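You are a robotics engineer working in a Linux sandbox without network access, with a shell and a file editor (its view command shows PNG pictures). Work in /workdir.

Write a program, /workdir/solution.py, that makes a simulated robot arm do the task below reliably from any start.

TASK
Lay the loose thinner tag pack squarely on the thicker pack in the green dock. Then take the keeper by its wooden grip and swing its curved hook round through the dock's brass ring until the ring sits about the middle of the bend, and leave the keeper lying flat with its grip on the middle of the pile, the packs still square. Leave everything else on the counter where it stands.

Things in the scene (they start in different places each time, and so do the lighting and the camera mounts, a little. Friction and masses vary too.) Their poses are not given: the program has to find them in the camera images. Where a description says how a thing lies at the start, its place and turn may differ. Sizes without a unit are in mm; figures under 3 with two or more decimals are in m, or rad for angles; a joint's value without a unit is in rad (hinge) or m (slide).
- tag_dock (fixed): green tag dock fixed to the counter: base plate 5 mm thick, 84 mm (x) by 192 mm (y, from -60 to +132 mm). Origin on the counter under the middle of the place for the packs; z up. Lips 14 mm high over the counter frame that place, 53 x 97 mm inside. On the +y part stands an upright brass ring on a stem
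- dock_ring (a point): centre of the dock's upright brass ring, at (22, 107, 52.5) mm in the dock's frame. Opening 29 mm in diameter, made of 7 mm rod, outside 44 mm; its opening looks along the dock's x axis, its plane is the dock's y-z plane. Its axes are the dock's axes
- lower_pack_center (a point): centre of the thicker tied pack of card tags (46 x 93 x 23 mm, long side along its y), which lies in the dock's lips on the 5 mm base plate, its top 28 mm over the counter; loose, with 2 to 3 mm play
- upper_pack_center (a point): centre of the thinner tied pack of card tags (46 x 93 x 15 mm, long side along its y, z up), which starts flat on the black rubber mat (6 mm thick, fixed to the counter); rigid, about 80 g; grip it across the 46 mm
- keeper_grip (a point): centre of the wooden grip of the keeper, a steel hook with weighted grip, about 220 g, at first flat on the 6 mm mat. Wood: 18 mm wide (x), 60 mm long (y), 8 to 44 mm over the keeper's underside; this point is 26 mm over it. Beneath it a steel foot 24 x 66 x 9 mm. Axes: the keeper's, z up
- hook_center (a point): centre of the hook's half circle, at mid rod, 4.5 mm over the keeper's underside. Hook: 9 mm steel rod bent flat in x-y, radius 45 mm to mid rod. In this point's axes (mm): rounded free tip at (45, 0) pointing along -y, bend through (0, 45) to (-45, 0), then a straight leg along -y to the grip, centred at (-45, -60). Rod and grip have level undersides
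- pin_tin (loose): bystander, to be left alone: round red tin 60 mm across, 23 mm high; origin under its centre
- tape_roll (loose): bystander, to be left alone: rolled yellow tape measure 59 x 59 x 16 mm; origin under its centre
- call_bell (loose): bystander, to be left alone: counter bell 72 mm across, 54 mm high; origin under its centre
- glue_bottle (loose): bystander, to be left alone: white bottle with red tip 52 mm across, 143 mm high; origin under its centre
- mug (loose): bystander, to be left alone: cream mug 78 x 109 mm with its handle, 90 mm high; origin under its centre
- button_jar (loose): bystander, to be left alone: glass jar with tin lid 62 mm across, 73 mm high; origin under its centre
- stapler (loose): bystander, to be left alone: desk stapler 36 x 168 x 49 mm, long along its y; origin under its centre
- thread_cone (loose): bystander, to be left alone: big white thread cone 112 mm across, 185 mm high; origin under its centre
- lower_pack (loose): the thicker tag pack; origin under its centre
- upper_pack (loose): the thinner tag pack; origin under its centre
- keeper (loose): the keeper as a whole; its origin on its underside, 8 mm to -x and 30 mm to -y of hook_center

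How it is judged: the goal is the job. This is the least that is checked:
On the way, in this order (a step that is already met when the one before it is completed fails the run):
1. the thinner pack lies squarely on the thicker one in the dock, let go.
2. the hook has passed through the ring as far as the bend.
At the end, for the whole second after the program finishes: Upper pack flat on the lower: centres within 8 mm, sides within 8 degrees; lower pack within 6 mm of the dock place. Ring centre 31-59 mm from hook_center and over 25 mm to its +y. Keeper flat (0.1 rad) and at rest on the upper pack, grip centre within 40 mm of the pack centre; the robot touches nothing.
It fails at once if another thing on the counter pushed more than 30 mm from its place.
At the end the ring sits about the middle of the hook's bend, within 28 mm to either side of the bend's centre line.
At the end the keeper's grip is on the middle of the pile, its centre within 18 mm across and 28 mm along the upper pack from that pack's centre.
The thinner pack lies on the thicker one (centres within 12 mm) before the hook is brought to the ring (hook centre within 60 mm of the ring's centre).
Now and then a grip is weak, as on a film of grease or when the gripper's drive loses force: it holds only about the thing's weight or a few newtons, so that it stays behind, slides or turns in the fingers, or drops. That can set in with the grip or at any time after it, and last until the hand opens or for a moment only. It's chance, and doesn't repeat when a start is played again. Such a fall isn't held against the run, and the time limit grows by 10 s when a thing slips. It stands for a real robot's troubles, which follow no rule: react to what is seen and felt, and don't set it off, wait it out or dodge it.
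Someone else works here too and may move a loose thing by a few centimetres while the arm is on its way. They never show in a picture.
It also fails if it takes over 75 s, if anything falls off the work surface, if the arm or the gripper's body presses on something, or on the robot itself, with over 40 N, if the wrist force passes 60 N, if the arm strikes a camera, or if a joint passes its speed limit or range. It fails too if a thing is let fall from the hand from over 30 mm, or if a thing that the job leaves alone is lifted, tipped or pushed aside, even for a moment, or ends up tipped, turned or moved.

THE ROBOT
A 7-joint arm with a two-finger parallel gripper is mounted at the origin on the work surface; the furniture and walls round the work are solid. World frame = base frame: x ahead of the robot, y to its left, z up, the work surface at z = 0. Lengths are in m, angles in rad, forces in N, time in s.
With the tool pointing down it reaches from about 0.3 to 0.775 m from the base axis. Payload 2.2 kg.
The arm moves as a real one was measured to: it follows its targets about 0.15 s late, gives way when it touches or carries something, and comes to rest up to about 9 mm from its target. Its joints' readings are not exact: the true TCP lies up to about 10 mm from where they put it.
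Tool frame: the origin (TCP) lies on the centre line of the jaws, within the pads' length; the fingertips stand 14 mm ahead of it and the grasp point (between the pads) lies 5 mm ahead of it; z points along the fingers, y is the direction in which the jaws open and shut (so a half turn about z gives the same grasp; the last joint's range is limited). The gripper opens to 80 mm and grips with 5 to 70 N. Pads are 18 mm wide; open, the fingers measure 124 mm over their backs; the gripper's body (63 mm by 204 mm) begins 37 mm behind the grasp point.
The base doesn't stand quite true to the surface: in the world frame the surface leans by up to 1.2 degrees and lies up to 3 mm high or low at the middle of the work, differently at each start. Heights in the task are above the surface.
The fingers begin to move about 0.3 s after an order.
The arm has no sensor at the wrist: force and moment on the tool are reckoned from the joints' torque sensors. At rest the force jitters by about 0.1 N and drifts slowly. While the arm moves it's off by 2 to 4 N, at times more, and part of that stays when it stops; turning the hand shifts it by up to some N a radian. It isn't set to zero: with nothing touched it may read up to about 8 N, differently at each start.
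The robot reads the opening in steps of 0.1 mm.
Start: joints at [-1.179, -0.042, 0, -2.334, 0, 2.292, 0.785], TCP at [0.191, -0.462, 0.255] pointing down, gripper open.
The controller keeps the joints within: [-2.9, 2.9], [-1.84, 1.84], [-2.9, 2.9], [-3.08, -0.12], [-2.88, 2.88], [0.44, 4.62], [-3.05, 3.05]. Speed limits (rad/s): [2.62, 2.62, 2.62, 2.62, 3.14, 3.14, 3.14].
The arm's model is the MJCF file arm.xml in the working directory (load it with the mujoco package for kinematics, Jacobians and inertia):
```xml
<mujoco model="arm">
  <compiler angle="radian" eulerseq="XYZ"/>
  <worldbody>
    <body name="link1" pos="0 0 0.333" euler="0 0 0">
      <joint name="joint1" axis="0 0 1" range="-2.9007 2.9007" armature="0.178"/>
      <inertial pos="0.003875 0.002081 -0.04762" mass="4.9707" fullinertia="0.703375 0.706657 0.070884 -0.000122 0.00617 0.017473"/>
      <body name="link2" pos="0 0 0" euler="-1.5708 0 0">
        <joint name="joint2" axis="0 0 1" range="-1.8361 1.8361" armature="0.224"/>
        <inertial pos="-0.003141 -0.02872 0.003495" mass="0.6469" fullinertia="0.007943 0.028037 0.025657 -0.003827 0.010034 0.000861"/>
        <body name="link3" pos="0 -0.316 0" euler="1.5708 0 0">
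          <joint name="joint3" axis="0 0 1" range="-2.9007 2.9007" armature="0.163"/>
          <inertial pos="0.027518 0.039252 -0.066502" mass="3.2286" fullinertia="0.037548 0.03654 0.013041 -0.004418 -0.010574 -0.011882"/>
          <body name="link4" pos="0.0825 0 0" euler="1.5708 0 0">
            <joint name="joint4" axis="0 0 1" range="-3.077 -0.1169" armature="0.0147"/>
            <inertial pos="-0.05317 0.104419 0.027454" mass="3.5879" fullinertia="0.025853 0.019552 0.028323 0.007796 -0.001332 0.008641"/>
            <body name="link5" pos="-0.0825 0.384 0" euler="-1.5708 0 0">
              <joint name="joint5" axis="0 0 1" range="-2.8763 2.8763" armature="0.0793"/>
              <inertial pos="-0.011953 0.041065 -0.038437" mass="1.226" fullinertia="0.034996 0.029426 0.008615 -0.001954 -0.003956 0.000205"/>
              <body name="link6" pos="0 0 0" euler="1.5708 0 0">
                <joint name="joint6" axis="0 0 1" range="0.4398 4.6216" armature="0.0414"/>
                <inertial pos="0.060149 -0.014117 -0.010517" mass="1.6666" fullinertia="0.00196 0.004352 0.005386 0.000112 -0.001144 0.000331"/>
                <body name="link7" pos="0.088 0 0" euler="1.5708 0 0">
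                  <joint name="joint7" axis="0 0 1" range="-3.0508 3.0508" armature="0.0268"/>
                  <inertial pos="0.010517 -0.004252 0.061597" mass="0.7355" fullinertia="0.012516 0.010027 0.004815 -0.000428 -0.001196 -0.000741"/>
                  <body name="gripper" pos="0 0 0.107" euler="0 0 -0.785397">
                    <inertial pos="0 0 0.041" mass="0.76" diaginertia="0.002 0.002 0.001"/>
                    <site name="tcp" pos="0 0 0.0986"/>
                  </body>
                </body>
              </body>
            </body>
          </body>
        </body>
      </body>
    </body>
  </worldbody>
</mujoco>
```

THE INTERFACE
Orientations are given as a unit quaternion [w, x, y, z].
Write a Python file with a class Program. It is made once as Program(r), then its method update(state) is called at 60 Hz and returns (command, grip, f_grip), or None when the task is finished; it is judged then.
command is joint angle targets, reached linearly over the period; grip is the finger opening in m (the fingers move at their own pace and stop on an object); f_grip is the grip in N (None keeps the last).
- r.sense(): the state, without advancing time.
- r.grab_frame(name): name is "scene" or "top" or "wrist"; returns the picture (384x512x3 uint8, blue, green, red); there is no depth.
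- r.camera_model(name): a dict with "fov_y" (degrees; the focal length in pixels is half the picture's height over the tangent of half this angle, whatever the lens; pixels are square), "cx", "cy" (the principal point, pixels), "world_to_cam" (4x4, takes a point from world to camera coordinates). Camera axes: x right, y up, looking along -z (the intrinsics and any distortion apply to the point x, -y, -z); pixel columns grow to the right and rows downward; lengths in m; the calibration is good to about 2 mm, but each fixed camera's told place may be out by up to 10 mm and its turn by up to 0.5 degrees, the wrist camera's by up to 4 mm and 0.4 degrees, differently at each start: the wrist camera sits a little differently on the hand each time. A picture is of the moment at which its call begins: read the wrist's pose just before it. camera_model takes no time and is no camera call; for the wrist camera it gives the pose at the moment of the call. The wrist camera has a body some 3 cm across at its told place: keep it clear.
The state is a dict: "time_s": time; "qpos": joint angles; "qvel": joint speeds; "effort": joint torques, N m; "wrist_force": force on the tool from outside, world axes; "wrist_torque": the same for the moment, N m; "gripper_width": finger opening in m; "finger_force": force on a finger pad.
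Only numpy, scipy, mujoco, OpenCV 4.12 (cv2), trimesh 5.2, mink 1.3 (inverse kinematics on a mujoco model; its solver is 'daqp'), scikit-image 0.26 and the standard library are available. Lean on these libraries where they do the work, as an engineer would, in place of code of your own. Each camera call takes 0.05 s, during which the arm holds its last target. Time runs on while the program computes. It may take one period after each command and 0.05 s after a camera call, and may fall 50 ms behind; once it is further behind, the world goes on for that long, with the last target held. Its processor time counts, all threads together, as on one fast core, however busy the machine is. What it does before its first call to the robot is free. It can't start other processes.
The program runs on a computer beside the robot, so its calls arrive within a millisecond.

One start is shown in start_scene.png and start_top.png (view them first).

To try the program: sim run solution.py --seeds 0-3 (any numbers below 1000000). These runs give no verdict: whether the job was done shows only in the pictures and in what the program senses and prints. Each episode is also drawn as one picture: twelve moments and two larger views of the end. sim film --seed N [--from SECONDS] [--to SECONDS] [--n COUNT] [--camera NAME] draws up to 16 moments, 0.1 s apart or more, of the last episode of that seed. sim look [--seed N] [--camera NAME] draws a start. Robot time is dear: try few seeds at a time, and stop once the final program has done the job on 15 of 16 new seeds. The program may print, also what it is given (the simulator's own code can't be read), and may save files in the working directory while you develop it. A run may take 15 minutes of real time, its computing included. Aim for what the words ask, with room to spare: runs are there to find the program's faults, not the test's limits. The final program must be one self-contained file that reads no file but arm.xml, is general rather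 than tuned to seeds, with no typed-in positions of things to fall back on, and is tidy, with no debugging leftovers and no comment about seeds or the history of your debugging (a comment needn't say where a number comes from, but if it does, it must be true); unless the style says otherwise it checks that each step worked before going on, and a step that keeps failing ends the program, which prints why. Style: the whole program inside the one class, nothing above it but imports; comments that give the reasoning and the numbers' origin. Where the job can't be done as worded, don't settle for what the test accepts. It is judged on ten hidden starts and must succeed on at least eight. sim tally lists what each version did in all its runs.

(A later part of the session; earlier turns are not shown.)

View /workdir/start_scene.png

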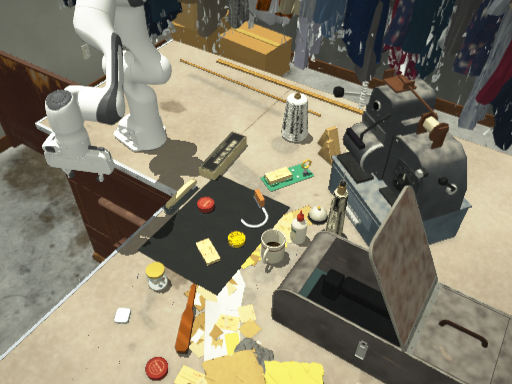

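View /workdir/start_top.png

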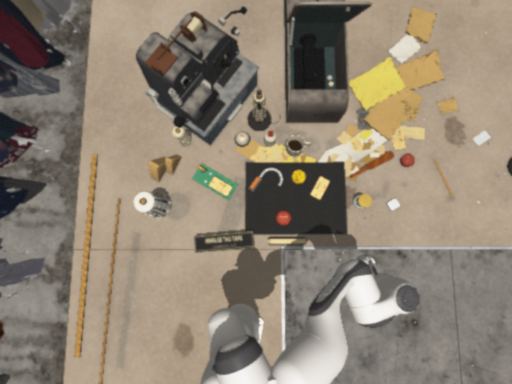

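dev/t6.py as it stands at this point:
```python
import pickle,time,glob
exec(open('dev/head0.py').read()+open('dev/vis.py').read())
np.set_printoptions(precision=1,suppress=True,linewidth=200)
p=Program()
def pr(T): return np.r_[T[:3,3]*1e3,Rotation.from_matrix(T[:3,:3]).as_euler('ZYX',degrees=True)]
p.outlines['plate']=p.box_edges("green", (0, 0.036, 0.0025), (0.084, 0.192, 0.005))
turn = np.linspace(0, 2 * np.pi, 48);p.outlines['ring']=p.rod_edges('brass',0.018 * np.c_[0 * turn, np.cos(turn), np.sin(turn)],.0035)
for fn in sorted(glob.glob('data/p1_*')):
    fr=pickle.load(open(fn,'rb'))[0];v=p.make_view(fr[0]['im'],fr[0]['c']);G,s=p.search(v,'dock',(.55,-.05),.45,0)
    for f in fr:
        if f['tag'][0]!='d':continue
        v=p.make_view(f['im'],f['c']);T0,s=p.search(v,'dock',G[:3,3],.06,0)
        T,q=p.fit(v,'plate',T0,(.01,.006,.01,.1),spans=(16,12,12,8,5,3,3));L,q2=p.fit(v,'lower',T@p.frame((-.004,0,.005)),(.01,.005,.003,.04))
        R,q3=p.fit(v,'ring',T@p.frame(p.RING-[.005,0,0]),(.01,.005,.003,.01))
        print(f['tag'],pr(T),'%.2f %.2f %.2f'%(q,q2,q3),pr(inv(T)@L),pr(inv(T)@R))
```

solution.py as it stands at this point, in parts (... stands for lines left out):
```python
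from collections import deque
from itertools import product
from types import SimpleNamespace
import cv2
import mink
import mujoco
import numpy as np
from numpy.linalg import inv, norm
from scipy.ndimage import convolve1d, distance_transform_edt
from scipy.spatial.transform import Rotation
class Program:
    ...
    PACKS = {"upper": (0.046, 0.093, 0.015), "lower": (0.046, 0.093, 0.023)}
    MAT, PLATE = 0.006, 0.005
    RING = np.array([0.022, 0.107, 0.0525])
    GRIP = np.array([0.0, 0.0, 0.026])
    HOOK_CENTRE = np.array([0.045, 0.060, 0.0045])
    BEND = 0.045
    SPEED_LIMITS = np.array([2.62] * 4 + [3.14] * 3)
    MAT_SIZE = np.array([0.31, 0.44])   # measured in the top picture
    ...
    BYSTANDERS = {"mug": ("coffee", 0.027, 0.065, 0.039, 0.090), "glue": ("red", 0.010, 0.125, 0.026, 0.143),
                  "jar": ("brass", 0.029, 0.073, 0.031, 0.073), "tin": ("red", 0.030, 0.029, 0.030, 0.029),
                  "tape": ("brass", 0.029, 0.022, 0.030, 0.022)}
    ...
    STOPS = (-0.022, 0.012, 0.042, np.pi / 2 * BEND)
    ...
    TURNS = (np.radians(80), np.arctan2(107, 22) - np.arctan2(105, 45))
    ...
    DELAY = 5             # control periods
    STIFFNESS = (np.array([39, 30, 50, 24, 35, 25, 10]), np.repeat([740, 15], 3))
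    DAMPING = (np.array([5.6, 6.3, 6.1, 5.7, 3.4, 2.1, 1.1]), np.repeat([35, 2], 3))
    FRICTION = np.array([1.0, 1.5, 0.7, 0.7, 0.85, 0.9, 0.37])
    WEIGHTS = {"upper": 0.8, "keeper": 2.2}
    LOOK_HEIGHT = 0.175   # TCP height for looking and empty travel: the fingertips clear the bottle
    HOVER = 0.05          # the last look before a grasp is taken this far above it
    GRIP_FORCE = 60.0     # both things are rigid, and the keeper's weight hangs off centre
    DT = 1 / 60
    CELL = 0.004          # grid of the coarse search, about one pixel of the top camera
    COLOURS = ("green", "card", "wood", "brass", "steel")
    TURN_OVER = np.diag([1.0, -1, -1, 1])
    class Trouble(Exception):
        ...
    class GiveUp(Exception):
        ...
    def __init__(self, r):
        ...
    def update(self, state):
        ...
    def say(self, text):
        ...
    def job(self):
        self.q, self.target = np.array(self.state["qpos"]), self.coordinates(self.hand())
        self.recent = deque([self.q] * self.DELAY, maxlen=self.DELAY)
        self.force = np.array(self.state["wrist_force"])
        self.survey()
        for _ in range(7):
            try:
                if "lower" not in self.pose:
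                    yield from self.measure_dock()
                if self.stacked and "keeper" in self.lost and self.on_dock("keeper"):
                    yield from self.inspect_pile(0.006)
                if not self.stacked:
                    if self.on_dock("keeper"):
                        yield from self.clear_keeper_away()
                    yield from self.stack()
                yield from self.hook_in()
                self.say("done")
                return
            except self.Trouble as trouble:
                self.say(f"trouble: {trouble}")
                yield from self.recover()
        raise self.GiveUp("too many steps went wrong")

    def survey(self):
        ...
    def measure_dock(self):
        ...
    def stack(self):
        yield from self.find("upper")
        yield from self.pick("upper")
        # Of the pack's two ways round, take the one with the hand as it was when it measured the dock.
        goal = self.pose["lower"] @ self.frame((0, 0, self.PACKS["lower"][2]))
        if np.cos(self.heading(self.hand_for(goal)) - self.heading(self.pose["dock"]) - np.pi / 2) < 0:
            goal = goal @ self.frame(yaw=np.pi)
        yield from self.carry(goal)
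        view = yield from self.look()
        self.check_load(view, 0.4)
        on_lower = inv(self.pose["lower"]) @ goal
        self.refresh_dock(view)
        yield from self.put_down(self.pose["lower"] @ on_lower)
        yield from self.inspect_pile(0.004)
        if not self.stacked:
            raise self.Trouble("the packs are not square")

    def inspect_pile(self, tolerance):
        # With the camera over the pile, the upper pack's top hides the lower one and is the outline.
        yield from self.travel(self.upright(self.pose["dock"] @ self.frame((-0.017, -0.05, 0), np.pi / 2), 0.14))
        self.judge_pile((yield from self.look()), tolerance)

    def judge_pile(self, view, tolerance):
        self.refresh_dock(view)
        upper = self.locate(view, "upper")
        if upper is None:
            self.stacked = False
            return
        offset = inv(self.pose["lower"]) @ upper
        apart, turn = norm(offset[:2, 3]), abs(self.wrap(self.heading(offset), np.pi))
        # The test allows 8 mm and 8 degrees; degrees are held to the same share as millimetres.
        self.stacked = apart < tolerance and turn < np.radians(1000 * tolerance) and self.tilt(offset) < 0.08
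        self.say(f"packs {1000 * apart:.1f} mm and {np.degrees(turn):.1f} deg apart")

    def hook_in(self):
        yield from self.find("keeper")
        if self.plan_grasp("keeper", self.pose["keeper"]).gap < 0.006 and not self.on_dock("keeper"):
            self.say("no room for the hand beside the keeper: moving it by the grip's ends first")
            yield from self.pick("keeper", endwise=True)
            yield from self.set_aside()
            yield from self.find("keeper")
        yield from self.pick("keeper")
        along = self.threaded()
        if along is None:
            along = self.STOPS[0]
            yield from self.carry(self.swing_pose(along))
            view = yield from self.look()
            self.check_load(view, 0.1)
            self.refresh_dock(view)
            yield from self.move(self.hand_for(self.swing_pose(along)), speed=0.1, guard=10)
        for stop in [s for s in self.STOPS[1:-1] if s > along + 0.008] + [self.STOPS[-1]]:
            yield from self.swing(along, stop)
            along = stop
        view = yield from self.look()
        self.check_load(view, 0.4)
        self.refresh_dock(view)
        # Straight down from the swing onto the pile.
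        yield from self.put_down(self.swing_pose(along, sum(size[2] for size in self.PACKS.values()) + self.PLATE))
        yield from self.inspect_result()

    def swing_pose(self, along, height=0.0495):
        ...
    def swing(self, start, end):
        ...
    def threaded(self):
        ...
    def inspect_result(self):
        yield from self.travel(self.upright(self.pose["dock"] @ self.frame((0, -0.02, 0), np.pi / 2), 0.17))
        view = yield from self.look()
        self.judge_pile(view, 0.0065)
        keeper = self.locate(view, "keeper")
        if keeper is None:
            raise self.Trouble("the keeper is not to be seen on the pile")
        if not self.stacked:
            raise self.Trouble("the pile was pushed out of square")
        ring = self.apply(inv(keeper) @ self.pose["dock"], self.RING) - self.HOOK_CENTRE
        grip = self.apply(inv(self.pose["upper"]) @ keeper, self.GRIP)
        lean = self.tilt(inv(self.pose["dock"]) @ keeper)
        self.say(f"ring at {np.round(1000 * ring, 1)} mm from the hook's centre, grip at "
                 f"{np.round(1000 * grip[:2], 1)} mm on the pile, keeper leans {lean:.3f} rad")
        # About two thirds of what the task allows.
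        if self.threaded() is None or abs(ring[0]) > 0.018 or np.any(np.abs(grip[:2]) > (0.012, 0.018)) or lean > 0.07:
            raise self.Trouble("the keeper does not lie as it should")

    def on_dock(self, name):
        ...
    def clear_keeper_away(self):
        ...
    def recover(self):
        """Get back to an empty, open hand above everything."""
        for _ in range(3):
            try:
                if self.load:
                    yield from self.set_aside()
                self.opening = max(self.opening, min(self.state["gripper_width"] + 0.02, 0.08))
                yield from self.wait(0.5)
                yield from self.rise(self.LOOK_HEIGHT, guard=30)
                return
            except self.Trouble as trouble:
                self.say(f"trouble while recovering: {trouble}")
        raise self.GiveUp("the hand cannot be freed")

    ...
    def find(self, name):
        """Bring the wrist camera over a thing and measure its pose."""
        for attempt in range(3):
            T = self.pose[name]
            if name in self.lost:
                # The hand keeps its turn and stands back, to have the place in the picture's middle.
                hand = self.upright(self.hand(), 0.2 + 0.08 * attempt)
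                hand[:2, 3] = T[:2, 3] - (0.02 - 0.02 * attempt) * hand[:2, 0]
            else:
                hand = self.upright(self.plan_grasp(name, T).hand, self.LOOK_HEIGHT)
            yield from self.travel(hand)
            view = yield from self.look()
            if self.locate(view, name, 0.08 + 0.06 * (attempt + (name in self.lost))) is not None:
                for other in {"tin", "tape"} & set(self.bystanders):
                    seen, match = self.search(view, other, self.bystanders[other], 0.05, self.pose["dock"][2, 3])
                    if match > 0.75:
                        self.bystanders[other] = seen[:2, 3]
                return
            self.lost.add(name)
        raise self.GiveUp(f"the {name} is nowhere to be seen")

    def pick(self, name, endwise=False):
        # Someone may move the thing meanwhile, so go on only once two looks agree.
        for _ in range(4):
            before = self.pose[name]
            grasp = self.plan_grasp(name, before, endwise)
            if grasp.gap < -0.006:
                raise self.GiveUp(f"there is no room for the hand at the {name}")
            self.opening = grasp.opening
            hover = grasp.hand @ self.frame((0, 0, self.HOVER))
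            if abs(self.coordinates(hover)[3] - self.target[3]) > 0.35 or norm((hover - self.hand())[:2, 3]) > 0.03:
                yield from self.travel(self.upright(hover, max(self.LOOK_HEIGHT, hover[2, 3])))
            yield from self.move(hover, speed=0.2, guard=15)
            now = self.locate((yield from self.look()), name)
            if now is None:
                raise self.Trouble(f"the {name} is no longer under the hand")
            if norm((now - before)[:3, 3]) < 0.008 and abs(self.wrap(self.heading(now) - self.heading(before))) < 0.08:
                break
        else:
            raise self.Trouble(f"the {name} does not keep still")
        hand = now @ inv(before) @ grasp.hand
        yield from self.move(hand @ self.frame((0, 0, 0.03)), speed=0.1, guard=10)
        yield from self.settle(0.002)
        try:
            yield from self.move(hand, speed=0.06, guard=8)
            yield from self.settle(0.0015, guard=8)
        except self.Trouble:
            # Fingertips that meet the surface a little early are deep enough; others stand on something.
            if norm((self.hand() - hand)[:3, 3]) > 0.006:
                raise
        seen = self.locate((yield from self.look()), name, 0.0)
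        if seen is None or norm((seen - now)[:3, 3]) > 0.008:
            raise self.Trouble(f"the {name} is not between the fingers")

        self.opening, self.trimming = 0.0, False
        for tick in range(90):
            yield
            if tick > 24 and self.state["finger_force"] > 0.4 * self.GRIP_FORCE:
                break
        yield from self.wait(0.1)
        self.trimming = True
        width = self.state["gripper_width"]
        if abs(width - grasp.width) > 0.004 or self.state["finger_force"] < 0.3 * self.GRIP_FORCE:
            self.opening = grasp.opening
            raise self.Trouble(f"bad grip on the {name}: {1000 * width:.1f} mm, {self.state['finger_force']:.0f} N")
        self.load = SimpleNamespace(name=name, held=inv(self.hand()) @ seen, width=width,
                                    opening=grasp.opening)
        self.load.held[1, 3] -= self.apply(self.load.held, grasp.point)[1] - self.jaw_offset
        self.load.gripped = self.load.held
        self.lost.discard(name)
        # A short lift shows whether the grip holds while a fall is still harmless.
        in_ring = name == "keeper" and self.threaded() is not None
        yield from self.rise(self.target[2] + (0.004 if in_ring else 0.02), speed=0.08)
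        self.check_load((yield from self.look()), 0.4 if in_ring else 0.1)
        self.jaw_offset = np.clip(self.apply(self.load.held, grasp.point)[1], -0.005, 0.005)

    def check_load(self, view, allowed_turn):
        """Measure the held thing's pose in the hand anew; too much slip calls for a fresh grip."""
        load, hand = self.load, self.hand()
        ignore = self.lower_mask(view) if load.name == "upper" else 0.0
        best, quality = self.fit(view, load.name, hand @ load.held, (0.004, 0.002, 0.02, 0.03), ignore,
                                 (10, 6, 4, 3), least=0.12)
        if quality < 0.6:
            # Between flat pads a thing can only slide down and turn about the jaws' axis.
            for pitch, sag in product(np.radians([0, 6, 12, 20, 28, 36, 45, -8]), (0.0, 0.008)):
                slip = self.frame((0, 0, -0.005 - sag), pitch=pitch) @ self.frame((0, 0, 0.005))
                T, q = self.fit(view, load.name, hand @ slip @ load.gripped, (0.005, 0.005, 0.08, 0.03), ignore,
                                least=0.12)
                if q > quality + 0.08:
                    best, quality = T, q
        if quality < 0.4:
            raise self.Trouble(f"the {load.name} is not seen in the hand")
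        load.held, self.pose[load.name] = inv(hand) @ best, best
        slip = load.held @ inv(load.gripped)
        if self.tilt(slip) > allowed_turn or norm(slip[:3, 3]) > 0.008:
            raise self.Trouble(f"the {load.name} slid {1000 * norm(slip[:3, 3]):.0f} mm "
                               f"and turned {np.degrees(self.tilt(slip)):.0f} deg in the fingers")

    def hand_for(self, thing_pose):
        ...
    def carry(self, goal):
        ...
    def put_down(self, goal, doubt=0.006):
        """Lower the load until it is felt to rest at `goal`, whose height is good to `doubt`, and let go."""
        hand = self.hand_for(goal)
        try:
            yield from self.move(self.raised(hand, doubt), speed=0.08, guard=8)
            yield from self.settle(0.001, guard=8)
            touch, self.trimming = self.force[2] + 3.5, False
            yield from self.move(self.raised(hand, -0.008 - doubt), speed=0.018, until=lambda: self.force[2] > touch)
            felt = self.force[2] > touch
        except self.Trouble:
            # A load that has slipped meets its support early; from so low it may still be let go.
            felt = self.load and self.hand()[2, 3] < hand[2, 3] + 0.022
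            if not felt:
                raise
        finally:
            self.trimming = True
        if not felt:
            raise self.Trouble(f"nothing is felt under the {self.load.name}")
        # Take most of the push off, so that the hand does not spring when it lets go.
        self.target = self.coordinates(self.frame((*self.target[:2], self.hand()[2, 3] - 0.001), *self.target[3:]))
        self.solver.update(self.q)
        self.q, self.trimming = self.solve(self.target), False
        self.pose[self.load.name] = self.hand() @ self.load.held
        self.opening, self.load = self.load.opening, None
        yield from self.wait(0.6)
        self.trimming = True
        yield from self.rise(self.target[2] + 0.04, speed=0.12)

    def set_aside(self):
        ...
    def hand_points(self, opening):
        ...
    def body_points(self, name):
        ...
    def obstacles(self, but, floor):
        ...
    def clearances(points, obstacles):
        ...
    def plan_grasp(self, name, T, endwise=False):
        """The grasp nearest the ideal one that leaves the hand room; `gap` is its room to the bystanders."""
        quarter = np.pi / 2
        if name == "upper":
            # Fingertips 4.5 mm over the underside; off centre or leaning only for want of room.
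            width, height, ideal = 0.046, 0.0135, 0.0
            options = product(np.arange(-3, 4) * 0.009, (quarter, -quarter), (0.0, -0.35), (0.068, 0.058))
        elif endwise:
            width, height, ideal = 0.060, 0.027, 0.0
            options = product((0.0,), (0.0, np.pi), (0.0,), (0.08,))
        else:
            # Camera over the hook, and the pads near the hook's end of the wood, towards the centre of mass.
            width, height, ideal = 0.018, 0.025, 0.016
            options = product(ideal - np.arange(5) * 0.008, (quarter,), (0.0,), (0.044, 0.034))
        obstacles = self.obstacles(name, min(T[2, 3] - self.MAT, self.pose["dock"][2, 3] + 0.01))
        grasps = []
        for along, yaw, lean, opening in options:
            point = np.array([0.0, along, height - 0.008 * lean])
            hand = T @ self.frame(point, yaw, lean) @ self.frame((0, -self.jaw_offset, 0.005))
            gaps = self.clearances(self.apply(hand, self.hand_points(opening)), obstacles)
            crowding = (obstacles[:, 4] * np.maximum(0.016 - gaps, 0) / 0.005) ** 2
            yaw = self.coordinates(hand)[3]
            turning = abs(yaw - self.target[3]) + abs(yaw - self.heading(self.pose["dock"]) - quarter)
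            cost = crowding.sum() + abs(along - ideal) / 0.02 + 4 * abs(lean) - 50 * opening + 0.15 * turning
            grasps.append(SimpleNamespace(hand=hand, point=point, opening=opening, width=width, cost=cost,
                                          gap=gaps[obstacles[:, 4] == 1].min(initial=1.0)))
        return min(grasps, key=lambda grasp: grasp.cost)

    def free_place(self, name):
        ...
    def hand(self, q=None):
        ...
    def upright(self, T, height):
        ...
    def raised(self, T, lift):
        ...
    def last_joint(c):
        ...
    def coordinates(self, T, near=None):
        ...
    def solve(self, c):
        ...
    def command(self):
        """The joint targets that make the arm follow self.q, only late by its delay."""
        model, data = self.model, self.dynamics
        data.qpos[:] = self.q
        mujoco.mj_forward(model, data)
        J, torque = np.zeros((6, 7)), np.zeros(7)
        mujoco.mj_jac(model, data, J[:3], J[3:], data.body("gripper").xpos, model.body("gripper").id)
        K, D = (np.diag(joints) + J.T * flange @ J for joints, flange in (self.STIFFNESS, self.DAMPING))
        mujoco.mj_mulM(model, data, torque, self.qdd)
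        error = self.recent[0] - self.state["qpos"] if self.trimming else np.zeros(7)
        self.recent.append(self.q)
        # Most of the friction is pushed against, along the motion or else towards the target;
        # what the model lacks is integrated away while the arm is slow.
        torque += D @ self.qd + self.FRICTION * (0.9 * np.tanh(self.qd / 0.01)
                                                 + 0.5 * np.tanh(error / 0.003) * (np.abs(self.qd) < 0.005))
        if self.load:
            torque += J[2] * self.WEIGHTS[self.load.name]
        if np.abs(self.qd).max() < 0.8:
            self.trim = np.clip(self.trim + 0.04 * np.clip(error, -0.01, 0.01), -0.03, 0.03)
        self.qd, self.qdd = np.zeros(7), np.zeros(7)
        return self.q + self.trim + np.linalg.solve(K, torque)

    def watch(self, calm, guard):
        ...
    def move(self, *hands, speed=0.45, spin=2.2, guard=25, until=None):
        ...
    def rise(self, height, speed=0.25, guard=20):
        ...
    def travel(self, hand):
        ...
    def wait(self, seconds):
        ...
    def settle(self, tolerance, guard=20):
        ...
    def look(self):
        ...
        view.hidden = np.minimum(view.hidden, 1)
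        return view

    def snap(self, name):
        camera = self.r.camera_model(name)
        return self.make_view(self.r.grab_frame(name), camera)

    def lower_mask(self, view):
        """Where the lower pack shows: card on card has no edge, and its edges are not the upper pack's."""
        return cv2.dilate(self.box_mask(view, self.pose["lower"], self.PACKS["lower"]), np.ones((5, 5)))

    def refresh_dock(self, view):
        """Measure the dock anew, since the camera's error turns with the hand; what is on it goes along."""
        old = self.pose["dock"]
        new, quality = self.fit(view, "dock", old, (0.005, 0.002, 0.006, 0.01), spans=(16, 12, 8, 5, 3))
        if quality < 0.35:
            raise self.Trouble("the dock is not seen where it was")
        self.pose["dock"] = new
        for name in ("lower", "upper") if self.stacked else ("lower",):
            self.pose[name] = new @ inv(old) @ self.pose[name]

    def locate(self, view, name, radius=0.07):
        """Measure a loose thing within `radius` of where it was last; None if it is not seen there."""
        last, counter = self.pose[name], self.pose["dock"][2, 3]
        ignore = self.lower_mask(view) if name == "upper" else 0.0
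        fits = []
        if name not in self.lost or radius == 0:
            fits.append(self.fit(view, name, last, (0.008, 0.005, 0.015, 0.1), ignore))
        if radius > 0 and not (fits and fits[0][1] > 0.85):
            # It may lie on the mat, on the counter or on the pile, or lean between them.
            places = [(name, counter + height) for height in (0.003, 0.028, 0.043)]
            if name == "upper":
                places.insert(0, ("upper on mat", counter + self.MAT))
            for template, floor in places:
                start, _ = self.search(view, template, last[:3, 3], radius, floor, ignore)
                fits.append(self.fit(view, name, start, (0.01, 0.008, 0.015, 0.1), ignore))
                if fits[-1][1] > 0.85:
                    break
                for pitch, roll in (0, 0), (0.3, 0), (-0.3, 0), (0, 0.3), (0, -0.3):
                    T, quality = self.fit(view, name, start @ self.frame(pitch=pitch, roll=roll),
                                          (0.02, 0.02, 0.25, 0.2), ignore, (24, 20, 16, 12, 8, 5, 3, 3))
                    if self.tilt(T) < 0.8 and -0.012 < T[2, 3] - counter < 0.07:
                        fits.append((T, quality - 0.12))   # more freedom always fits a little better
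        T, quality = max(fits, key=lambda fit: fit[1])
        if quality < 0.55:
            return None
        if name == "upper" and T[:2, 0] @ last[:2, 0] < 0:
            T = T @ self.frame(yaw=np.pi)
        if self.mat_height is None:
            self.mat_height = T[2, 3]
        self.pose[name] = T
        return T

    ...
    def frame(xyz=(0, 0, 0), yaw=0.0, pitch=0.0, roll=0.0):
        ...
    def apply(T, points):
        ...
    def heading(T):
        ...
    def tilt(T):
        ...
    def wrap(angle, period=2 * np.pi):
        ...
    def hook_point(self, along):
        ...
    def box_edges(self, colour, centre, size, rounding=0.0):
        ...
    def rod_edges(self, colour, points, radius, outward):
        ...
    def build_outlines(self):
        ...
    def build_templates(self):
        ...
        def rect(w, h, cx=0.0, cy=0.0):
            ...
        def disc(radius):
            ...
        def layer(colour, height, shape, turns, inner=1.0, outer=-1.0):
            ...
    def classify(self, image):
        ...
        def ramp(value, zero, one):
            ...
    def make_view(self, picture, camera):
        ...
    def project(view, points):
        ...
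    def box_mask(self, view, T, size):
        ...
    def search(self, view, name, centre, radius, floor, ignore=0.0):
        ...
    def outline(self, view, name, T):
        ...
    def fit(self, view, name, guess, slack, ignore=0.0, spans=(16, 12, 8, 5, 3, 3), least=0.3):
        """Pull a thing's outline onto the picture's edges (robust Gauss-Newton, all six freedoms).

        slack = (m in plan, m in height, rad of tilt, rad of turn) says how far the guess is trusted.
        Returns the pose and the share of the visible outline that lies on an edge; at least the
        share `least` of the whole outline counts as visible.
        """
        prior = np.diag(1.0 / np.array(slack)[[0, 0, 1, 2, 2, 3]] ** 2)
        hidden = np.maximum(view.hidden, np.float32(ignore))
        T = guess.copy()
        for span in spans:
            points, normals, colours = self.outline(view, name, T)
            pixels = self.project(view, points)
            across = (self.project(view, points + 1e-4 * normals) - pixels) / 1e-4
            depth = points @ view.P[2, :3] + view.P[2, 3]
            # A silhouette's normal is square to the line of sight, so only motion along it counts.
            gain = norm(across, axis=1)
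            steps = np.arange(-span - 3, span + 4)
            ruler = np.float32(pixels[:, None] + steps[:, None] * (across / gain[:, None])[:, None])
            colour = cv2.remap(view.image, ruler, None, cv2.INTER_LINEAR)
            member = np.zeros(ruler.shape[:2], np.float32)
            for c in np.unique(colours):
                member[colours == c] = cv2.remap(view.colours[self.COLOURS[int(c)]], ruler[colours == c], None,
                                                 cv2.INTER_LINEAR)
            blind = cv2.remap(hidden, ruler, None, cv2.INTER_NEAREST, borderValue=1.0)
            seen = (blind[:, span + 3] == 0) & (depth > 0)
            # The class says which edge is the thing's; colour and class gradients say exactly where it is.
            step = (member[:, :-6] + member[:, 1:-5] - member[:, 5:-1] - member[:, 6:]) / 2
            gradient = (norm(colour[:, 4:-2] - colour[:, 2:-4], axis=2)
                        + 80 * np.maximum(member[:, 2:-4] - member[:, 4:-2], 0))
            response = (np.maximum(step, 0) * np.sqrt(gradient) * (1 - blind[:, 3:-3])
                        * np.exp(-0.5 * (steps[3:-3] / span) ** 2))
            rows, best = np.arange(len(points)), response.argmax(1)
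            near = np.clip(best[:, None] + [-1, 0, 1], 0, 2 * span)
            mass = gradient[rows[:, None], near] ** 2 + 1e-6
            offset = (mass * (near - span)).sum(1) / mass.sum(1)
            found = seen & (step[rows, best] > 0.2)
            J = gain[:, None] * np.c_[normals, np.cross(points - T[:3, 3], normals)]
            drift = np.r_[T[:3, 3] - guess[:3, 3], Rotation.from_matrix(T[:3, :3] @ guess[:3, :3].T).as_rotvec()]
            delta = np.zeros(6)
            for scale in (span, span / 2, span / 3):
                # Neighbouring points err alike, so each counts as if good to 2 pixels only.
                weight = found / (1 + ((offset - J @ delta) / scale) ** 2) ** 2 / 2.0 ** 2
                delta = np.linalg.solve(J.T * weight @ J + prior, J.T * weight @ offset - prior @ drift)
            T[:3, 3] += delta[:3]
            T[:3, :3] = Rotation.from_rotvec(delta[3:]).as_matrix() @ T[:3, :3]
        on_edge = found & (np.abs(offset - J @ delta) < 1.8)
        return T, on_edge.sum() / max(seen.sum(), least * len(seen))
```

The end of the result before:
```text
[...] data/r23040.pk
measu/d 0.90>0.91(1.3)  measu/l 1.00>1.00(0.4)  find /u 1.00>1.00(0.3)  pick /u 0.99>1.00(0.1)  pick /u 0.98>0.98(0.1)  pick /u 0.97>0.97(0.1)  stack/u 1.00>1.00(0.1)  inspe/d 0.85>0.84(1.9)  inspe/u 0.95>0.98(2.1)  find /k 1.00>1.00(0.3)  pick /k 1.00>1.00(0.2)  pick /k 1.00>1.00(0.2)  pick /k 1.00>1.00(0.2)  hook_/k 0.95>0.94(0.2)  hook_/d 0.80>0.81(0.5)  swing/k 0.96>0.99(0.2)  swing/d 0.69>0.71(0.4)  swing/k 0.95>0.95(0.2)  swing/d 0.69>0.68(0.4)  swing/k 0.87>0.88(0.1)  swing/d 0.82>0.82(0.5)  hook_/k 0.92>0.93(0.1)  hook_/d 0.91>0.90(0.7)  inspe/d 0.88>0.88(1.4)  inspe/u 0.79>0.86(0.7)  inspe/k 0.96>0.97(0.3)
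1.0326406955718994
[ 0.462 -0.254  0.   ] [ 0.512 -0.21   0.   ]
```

```bash
cd /workdir; cat > dev/t11.py <<'E'
import pickle,sys;sys.path.insert(0,'.')
from solution import *
p=Program(None);R=[]
F=[f for f in pickle.load(open('data/r23117.pk','rb'))[0] if f['n']=='wrist']
for f,n in ((F[23],'keeper'),(F[24],'upper')):
    v=p.make_view(f['im'],f['c']);g=[x for x in f['fits'] if x[0]==n][0][1];T,q=p.fit(v,n,g,(.004,.002,.02,.03),spans=(10,6,4,3))
    im=cv2.resize(f['im'],None,fx=4,fy=4,interpolation=cv2.INTER_NEAREST)
    for u in p.project(v,p.outline(v,n,T)[0]):cv2.circle(im,tuple(np.int32(u*4+2).tolist()),2,(255,0,255),-1)
    R.append(im[:1300,600:1950] if n=='keeper' else im[:1300,650:1300])
cv2.imwrite('m.png',np.hstack(R))
E
python dev/t11.py
```

View /workdir/m.png

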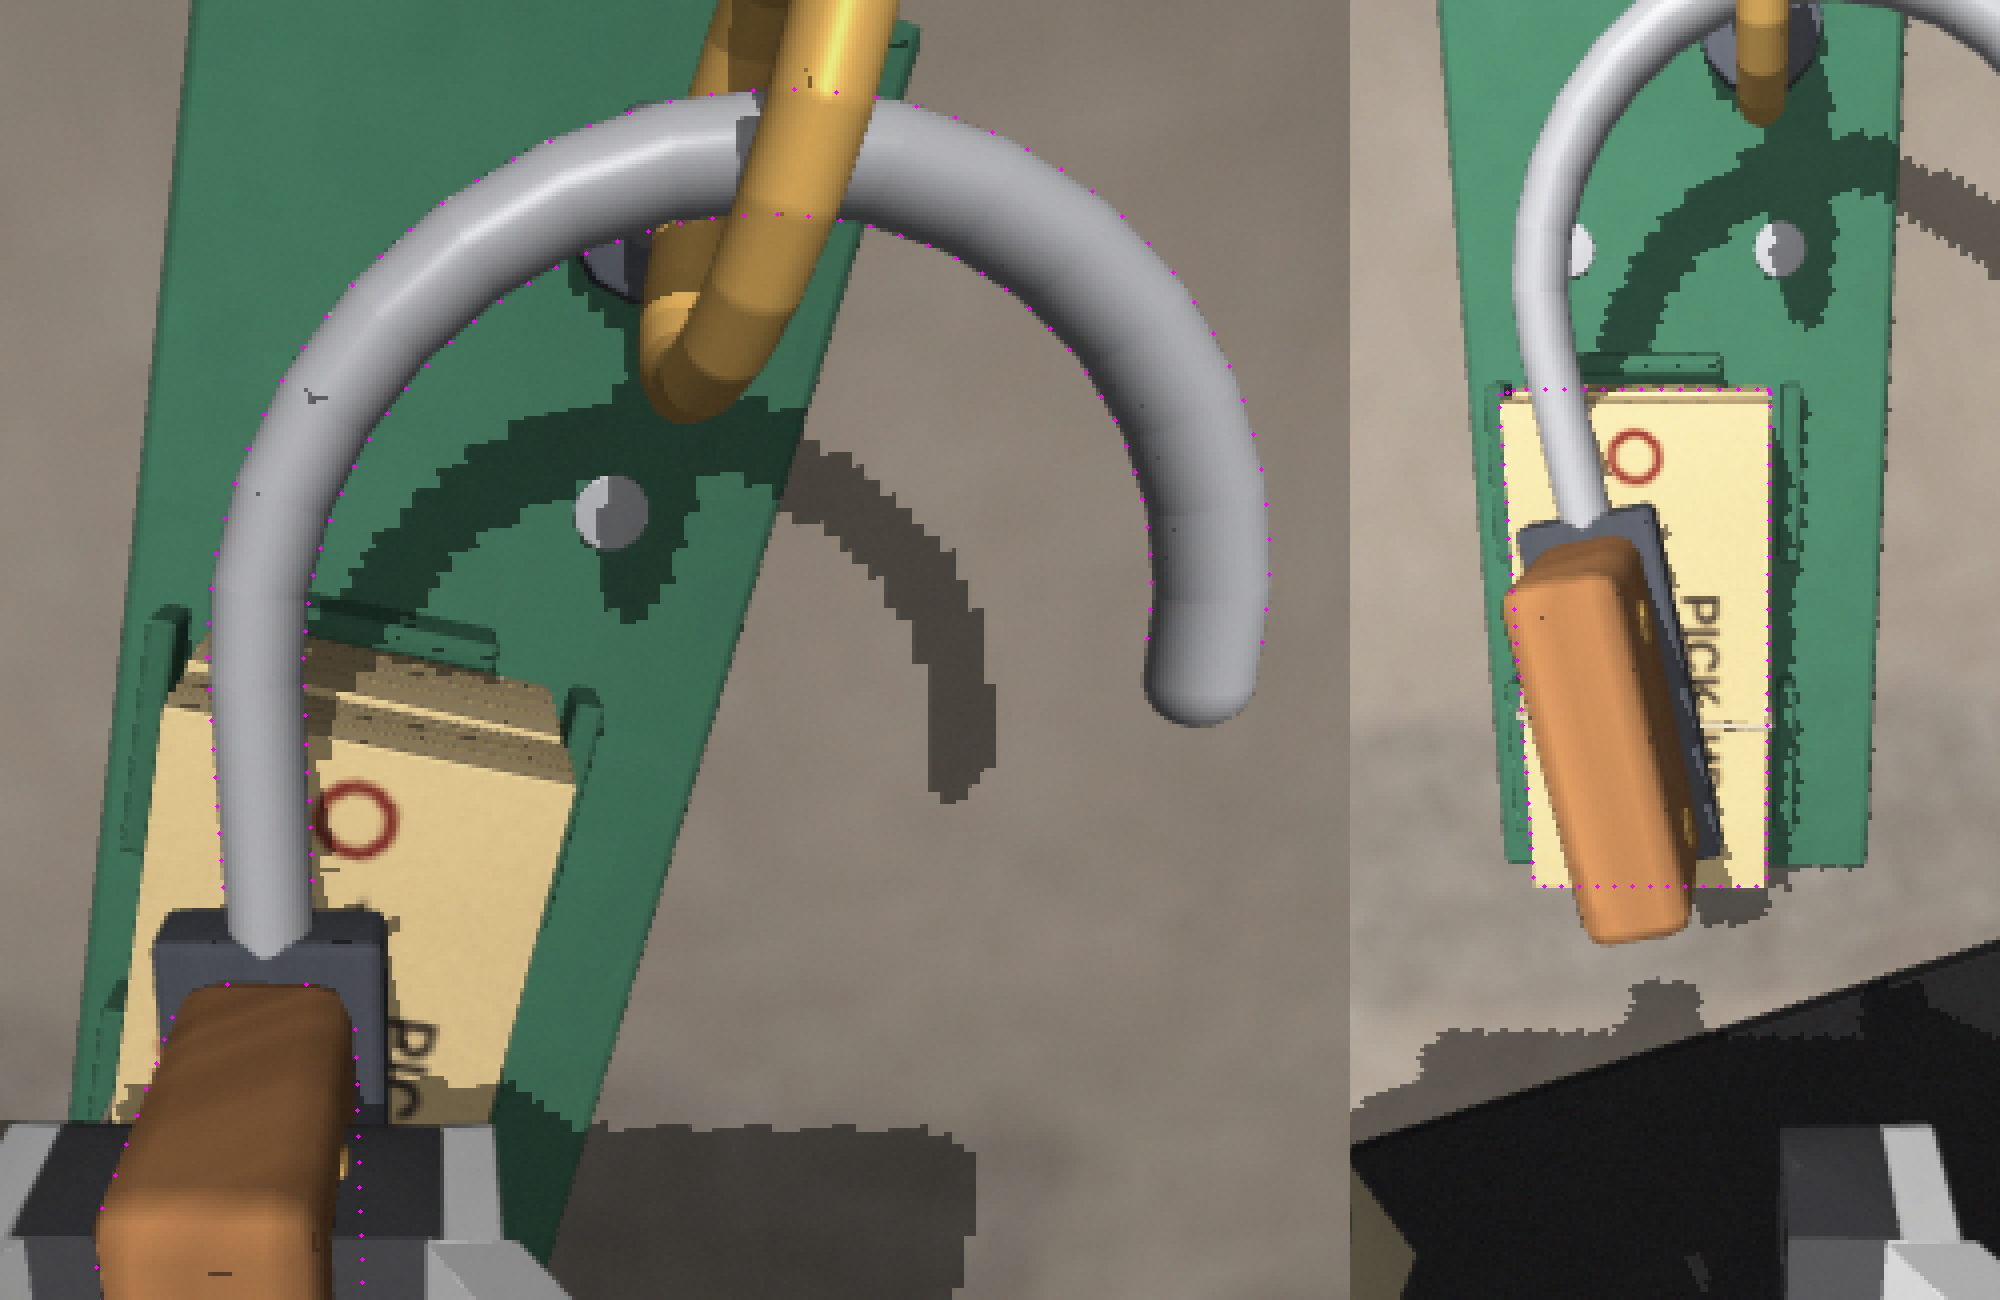

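```bash
cd /workdir; python - <<'E'
exec(open('dev/ed.py').read())
s=open('dev/vis.py').read()
s=rep(s,'np.abs(offset - J @ delta) < 1.8)','np.abs(offset - J @ delta) < np.maximum(1.8, 0.001 * gain))')
open('dev/vis.py','w').write(s)
s=open('dev/head.py').read()
s=cut(s,'                if self.stacked and "keeper" in self.lost','                if not self.stacked:','')
s=cut(s,'        yield from self.inspect_pile(0.004)','    def judge_pile','''        # With the camera over the pile, the upper pack's top hides the lower one and is the outline.
        yield from self.travel(self.upright(self.pose["dock"] @ self.frame((-0.017, -0.05, 0), np.pi / 2), 0.14))
        self.check_pile((yield from self.look()), 0.0045)

''')
s=cut(s,'    def judge_pile','    def hook_in','''    def check_pile(self, view, tolerance):
        """The task allows 8 mm and 8 degrees; `tolerance` is a tighter figure, in m, for both."""
        self.refresh_dock(view)
        upper, self.stacked = self.locate(view, "upper"), False
        if upper is None:
            self.lost.add("upper")
            raise self.Trouble("the upper pack is not on the pile")
        offset = inv(self.pose["lower"]) @ upper
        apart, turn = norm(offset[:2, 3]), abs(self.wrap(self.heading(offset), np.pi))
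        report = f"packs {1000 * apart:.1f} mm and {np.degrees(turn):.1f} deg apart"
        if apart > tolerance or np.degrees(turn) > 1000 * tolerance or self.tilt(offset) > 0.1:
            raise self.Trouble(report)
        self.stacked = True
        self.say(report)

''')
s=rep(s,'''            self.check_load(view, 0.1)
            self.refresh_dock(view)
''','''            self.check_load(view, 0.1)
            self.check_pile(view, 0.0065)
''')
s=cut(s,'        self.judge_pile(view, 0.0065)','        ring = self.apply(inv(keeper)','''        keeper = self.locate(view, "keeper")
        if keeper is None:
            self.lost.add("keeper")
            raise self.Trouble("the keeper is not to be seen on the pile")
        self.check_pile(view, 0.007)
''')
s=rep(s,'self.frame((0, -0.02, 0), np.pi / 2), 0.17))','self.frame((0, -0.01, 0), np.pi / 2), 0.19))')
s=cut(s,'    def lower_mask','    def refresh_dock','''    def clutter(self, view, name):
        """Pixels that say nothing about the upper pack: the lower pack, which looks the same, and the keeper."""
        if name != "upper":
            return 0.0
        mask = self.box_mask(view, self.pose["lower"], self.PACKS["lower"])
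        if self.stacked and self.on_dock("keeper"):
            keeper = self.pose["keeper"]
            for size in (0.026, 0.068, 0.01), (0.02, 0.062, 0.045):
                mask = np.maximum(mask, self.box_mask(view, keeper, size))
            for point in self.hook_point(np.arange(0.08, 0.17, 0.008)):
                mask = np.maximum(mask, self.box_mask(view, keeper @ self.frame((*point[:2], 0)), (0.01, 0.01, 0.009)))
        return cv2.dilate(mask, np.ones((5, 5)))

''')
s=rep(s,'self.lower_mask(view) if load.name == "upper" else 0.0','self.clutter(view, load.name)')
s=rep(s,'self.lower_mask(view) if name == "upper" else 0.0','self.clutter(view, name)')
s=rep(s,'''                # The hand keeps its turn and stands back, to have the place in the picture's middle.
''','''                # The hand keeps its turn, and looks from higher up with each try.
''')
s=rep(s,'T[:2, 3] - (0.02 - 0.02 * attempt) * hand[:2, 0]','T[:2, 3] + 0.025 * attempt * hand[:2, 0]')
s=rep(s,'self.upright(self.hand(), 0.2 + 0.08 * attempt)','self.upright(self.hand(), 0.22 + 0.07 * attempt)')
s=cut(s,'            # Between flat pads','        if quality < 0.4:','''            # Between flat pads a thing can only slide down and turn about the jaws' axis; or it never left.
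            guesses = [hand @ self.frame((0, 0, -0.005 - sag), pitch=pitch) @ self.frame((0, 0, 0.005)) @ load.gripped
                       for pitch, sag in product(np.radians([0, 6, 12, 20, 28, 36, 45, -8]), (0.0, 0.007, 0.014))]
            if norm((hand @ load.gripped - load.origin)[:3, 3]) < 0.03:
                guesses.append(load.origin)
            for guess in guesses:
                T, q = self.fit(view, load.name, guess, (0.005, 0.004, 0.06, 0.03), ignore, least=0.12)
                if q > quality + 0.03:
                    best, quality = T, q
''')
s=rep(s,'''width=width,
                                    opening=grasp.opening)''','''width=width,
                                    opening=grasp.opening, origin=seen)''')
s=rep(s,'''                if self.load:
                    yield from self.set_aside()
''','''                if self.load and norm((self.hand() @ self.load.held - self.load.origin)[:2, 3]) < 0.03:
                    yield from self.put_down(self.load.origin)
                elif self.load:
                    yield from self.set_aside()
''')
s=cut(s,'''            felt = self.force[2] > touch''','        # Take most of the push off','''        except self.Trouble:
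            # A load that has slipped meets its support early; from so low it may still be let go.
            if not self.load or self.hand()[2, 3] > hand[2, 3] + 0.022:
                raise
        finally:
            self.trimming = True
''')
s=rep(s,'''            touch, self.trimming = self''','''            # A weak grip slides instead of pushing; then the move's end, well past the goal, stops it.
            touch, self.trimming = self''')
open('dev/head.py','w').write(s)
E
cat dev/head.py dev/vis.py > solution.py
cat > dev/t12.py <<'E'
import pickle,sys,glob;sys.path.insert(0,'.')
from solution import *
p=Program(None);p.state={'time_s':0};p.mat_height=0
for fn in sys.argv[1:]:
  print(fn);p.stacked=False
  for f in pickle.load(open(fn,'rb'))[0]:
    if f['n']!='wrist':continue
    v=p.make_view(f['im'],f['c']);H=f['H']
    for side in (-1,1): v.hidden+=p.box_mask(v,H@p.frame((0,side*(f['w']/2+.012),-.018)),(.028,.032,.05))
    v.hidden=np.minimum(v.hidden,1);B={n:max([x for x in f['fits'] if x[0]==n],key=lambda x:x[3])[2] for n in {x[0] for x in f['fits']}}
    if f['tag'][:4]=='meas':p.pose.update(B);p.pose['keeper']=np.eye(4)
    if 'keeper' in B:p.pose['keeper']=B['keeper']
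    if f['tag'][:9]=='inspect_p':p.pose.update(upper=B['upper'])
    if f['tag'][:4] in('hook','insp','swin'):
        print(f['tag'],end=' ')
        try:p.check_pile(v,.0065);print('     q %.2f'%p.fit(v,'upper',p.pose['upper'],(.008,.005,.015,.1),p.clutter(v,'upper'))[1])
        except p.Trouble as e:print('TROUBLE',e);p.stacked=True;p.lost.clear();p.pose['upper']=p.pose['lower']@p.frame((0,0,.023))
E
python dev/t12.py data/r23117.pk data/r23116.pk data/r23097.pk data/r23040.pk | paste - -
```

```text
data/r23117.pk	inspect_pile 14.2   0.0 s  packs 2.8 mm and 0.1 deg apart
     q 1.00	hook_in 23.7   0.0 s  packs 3.3 mm and 0.0 deg apart
     q 1.00	swing 24.7   0.0 s  packs 3.1 mm and 0.2 deg apart
     q 0.85	swing 26.1   0.0 s  packs 2.9 mm and 0.4 deg apart
     q 0.97	swing 27.7   0.0 s  packs 0.3 mm and 1.0 deg apart
     q 0.56	hook_in 44.3   0.0 s  packs 1.1 mm and 0.4 deg apart
     q 1.00	swing 45.3   0.0 s  packs 1.6 mm and 0.3 deg apart
     q 0.96	swing 46.7   0.0 s  packs 1.5 mm and 0.2 deg apart
     q 0.97	swing 48.3 TROUBLE packs 2.1 mm and 0.9 deg apart
hook_in 49.8   0.0 s  packs 0.8 mm and 0.5 deg apart	     q 0.74
inspect_result 53.5   0.0 s  packs 2.3 mm and 0.3 deg apart	     q 0.81
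data/r23116.pk	inspect_pile 13.6   0.0 s  packs 2.3 mm and 0.1 deg apart
     q 1.00	hook_in 36.7   0.0 s  packs 2.7 mm and 0.2 deg apart
     q 1.00	swing 37.7   0.0 s  packs 2.6 mm and 0.1 deg apart
     q 0.85	swing 39.1   0.0 s  packs 2.4 mm and 0.1 deg apart
     q 1.00	swing 40.7   0.0 s  packs 2.3 mm and 0.6 deg apart
     q 0.56	hook_in 42.2 TROUBLE the upper pack is not on the pile
inspect_result 45.5   0.0 s  packs 2.2 mm and 0.1 deg apart	     q 0.93
data/r23097.pk	inspect_pile 14.1   0.0 s  packs 1.5 mm and 0.0 deg apart
     q 1.00	hook_in 21.1   0.0 s  packs 2.0 mm and 0.0 deg apart
     q 1.00	swing 22.1   0.0 s  packs 2.8 mm and 0.2 deg apart
     q 0.93	swing 23.6   0.0 s  packs 2.7 mm and 0.2 deg apart
     q 1.00	swing 25.1   0.0 s  packs 2.7 mm and 0.0 deg apart
     q 0.81	hook_in 26.6   0.0 s  packs 2.9 mm and 0.1 deg apart
     q 0.63	inspect_result 29.9   0.0 s  packs 1.7 mm and 0.3 deg apart
     q 0.81	data/r23040.pk
inspect_pile 14.2   0.0 s  packs 1.2 mm and 0.5 deg apart	     q 0.98
hook_in 23.1   0.0 s  packs 2.5 mm and 0.6 deg apart	     q 1.00
swing 23.9   0.0 s  packs 3.0 mm and 0.6 deg apart	     q 1.00
swing 25.4   0.0 s  packs 2.7 mm and 0.8 deg apart	     q 0.98
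swing 26.9   0.0 s  packs 2.4 mm and 0.6 deg apart	     q 0.70
hook_in 28.5   0.0 s  packs 2.3 mm and 0.7 deg apart	     q 0.74
inspect_result 31.8   0.0 s  packs 2.0 mm and 0.7 deg apart	     q 0.85
```

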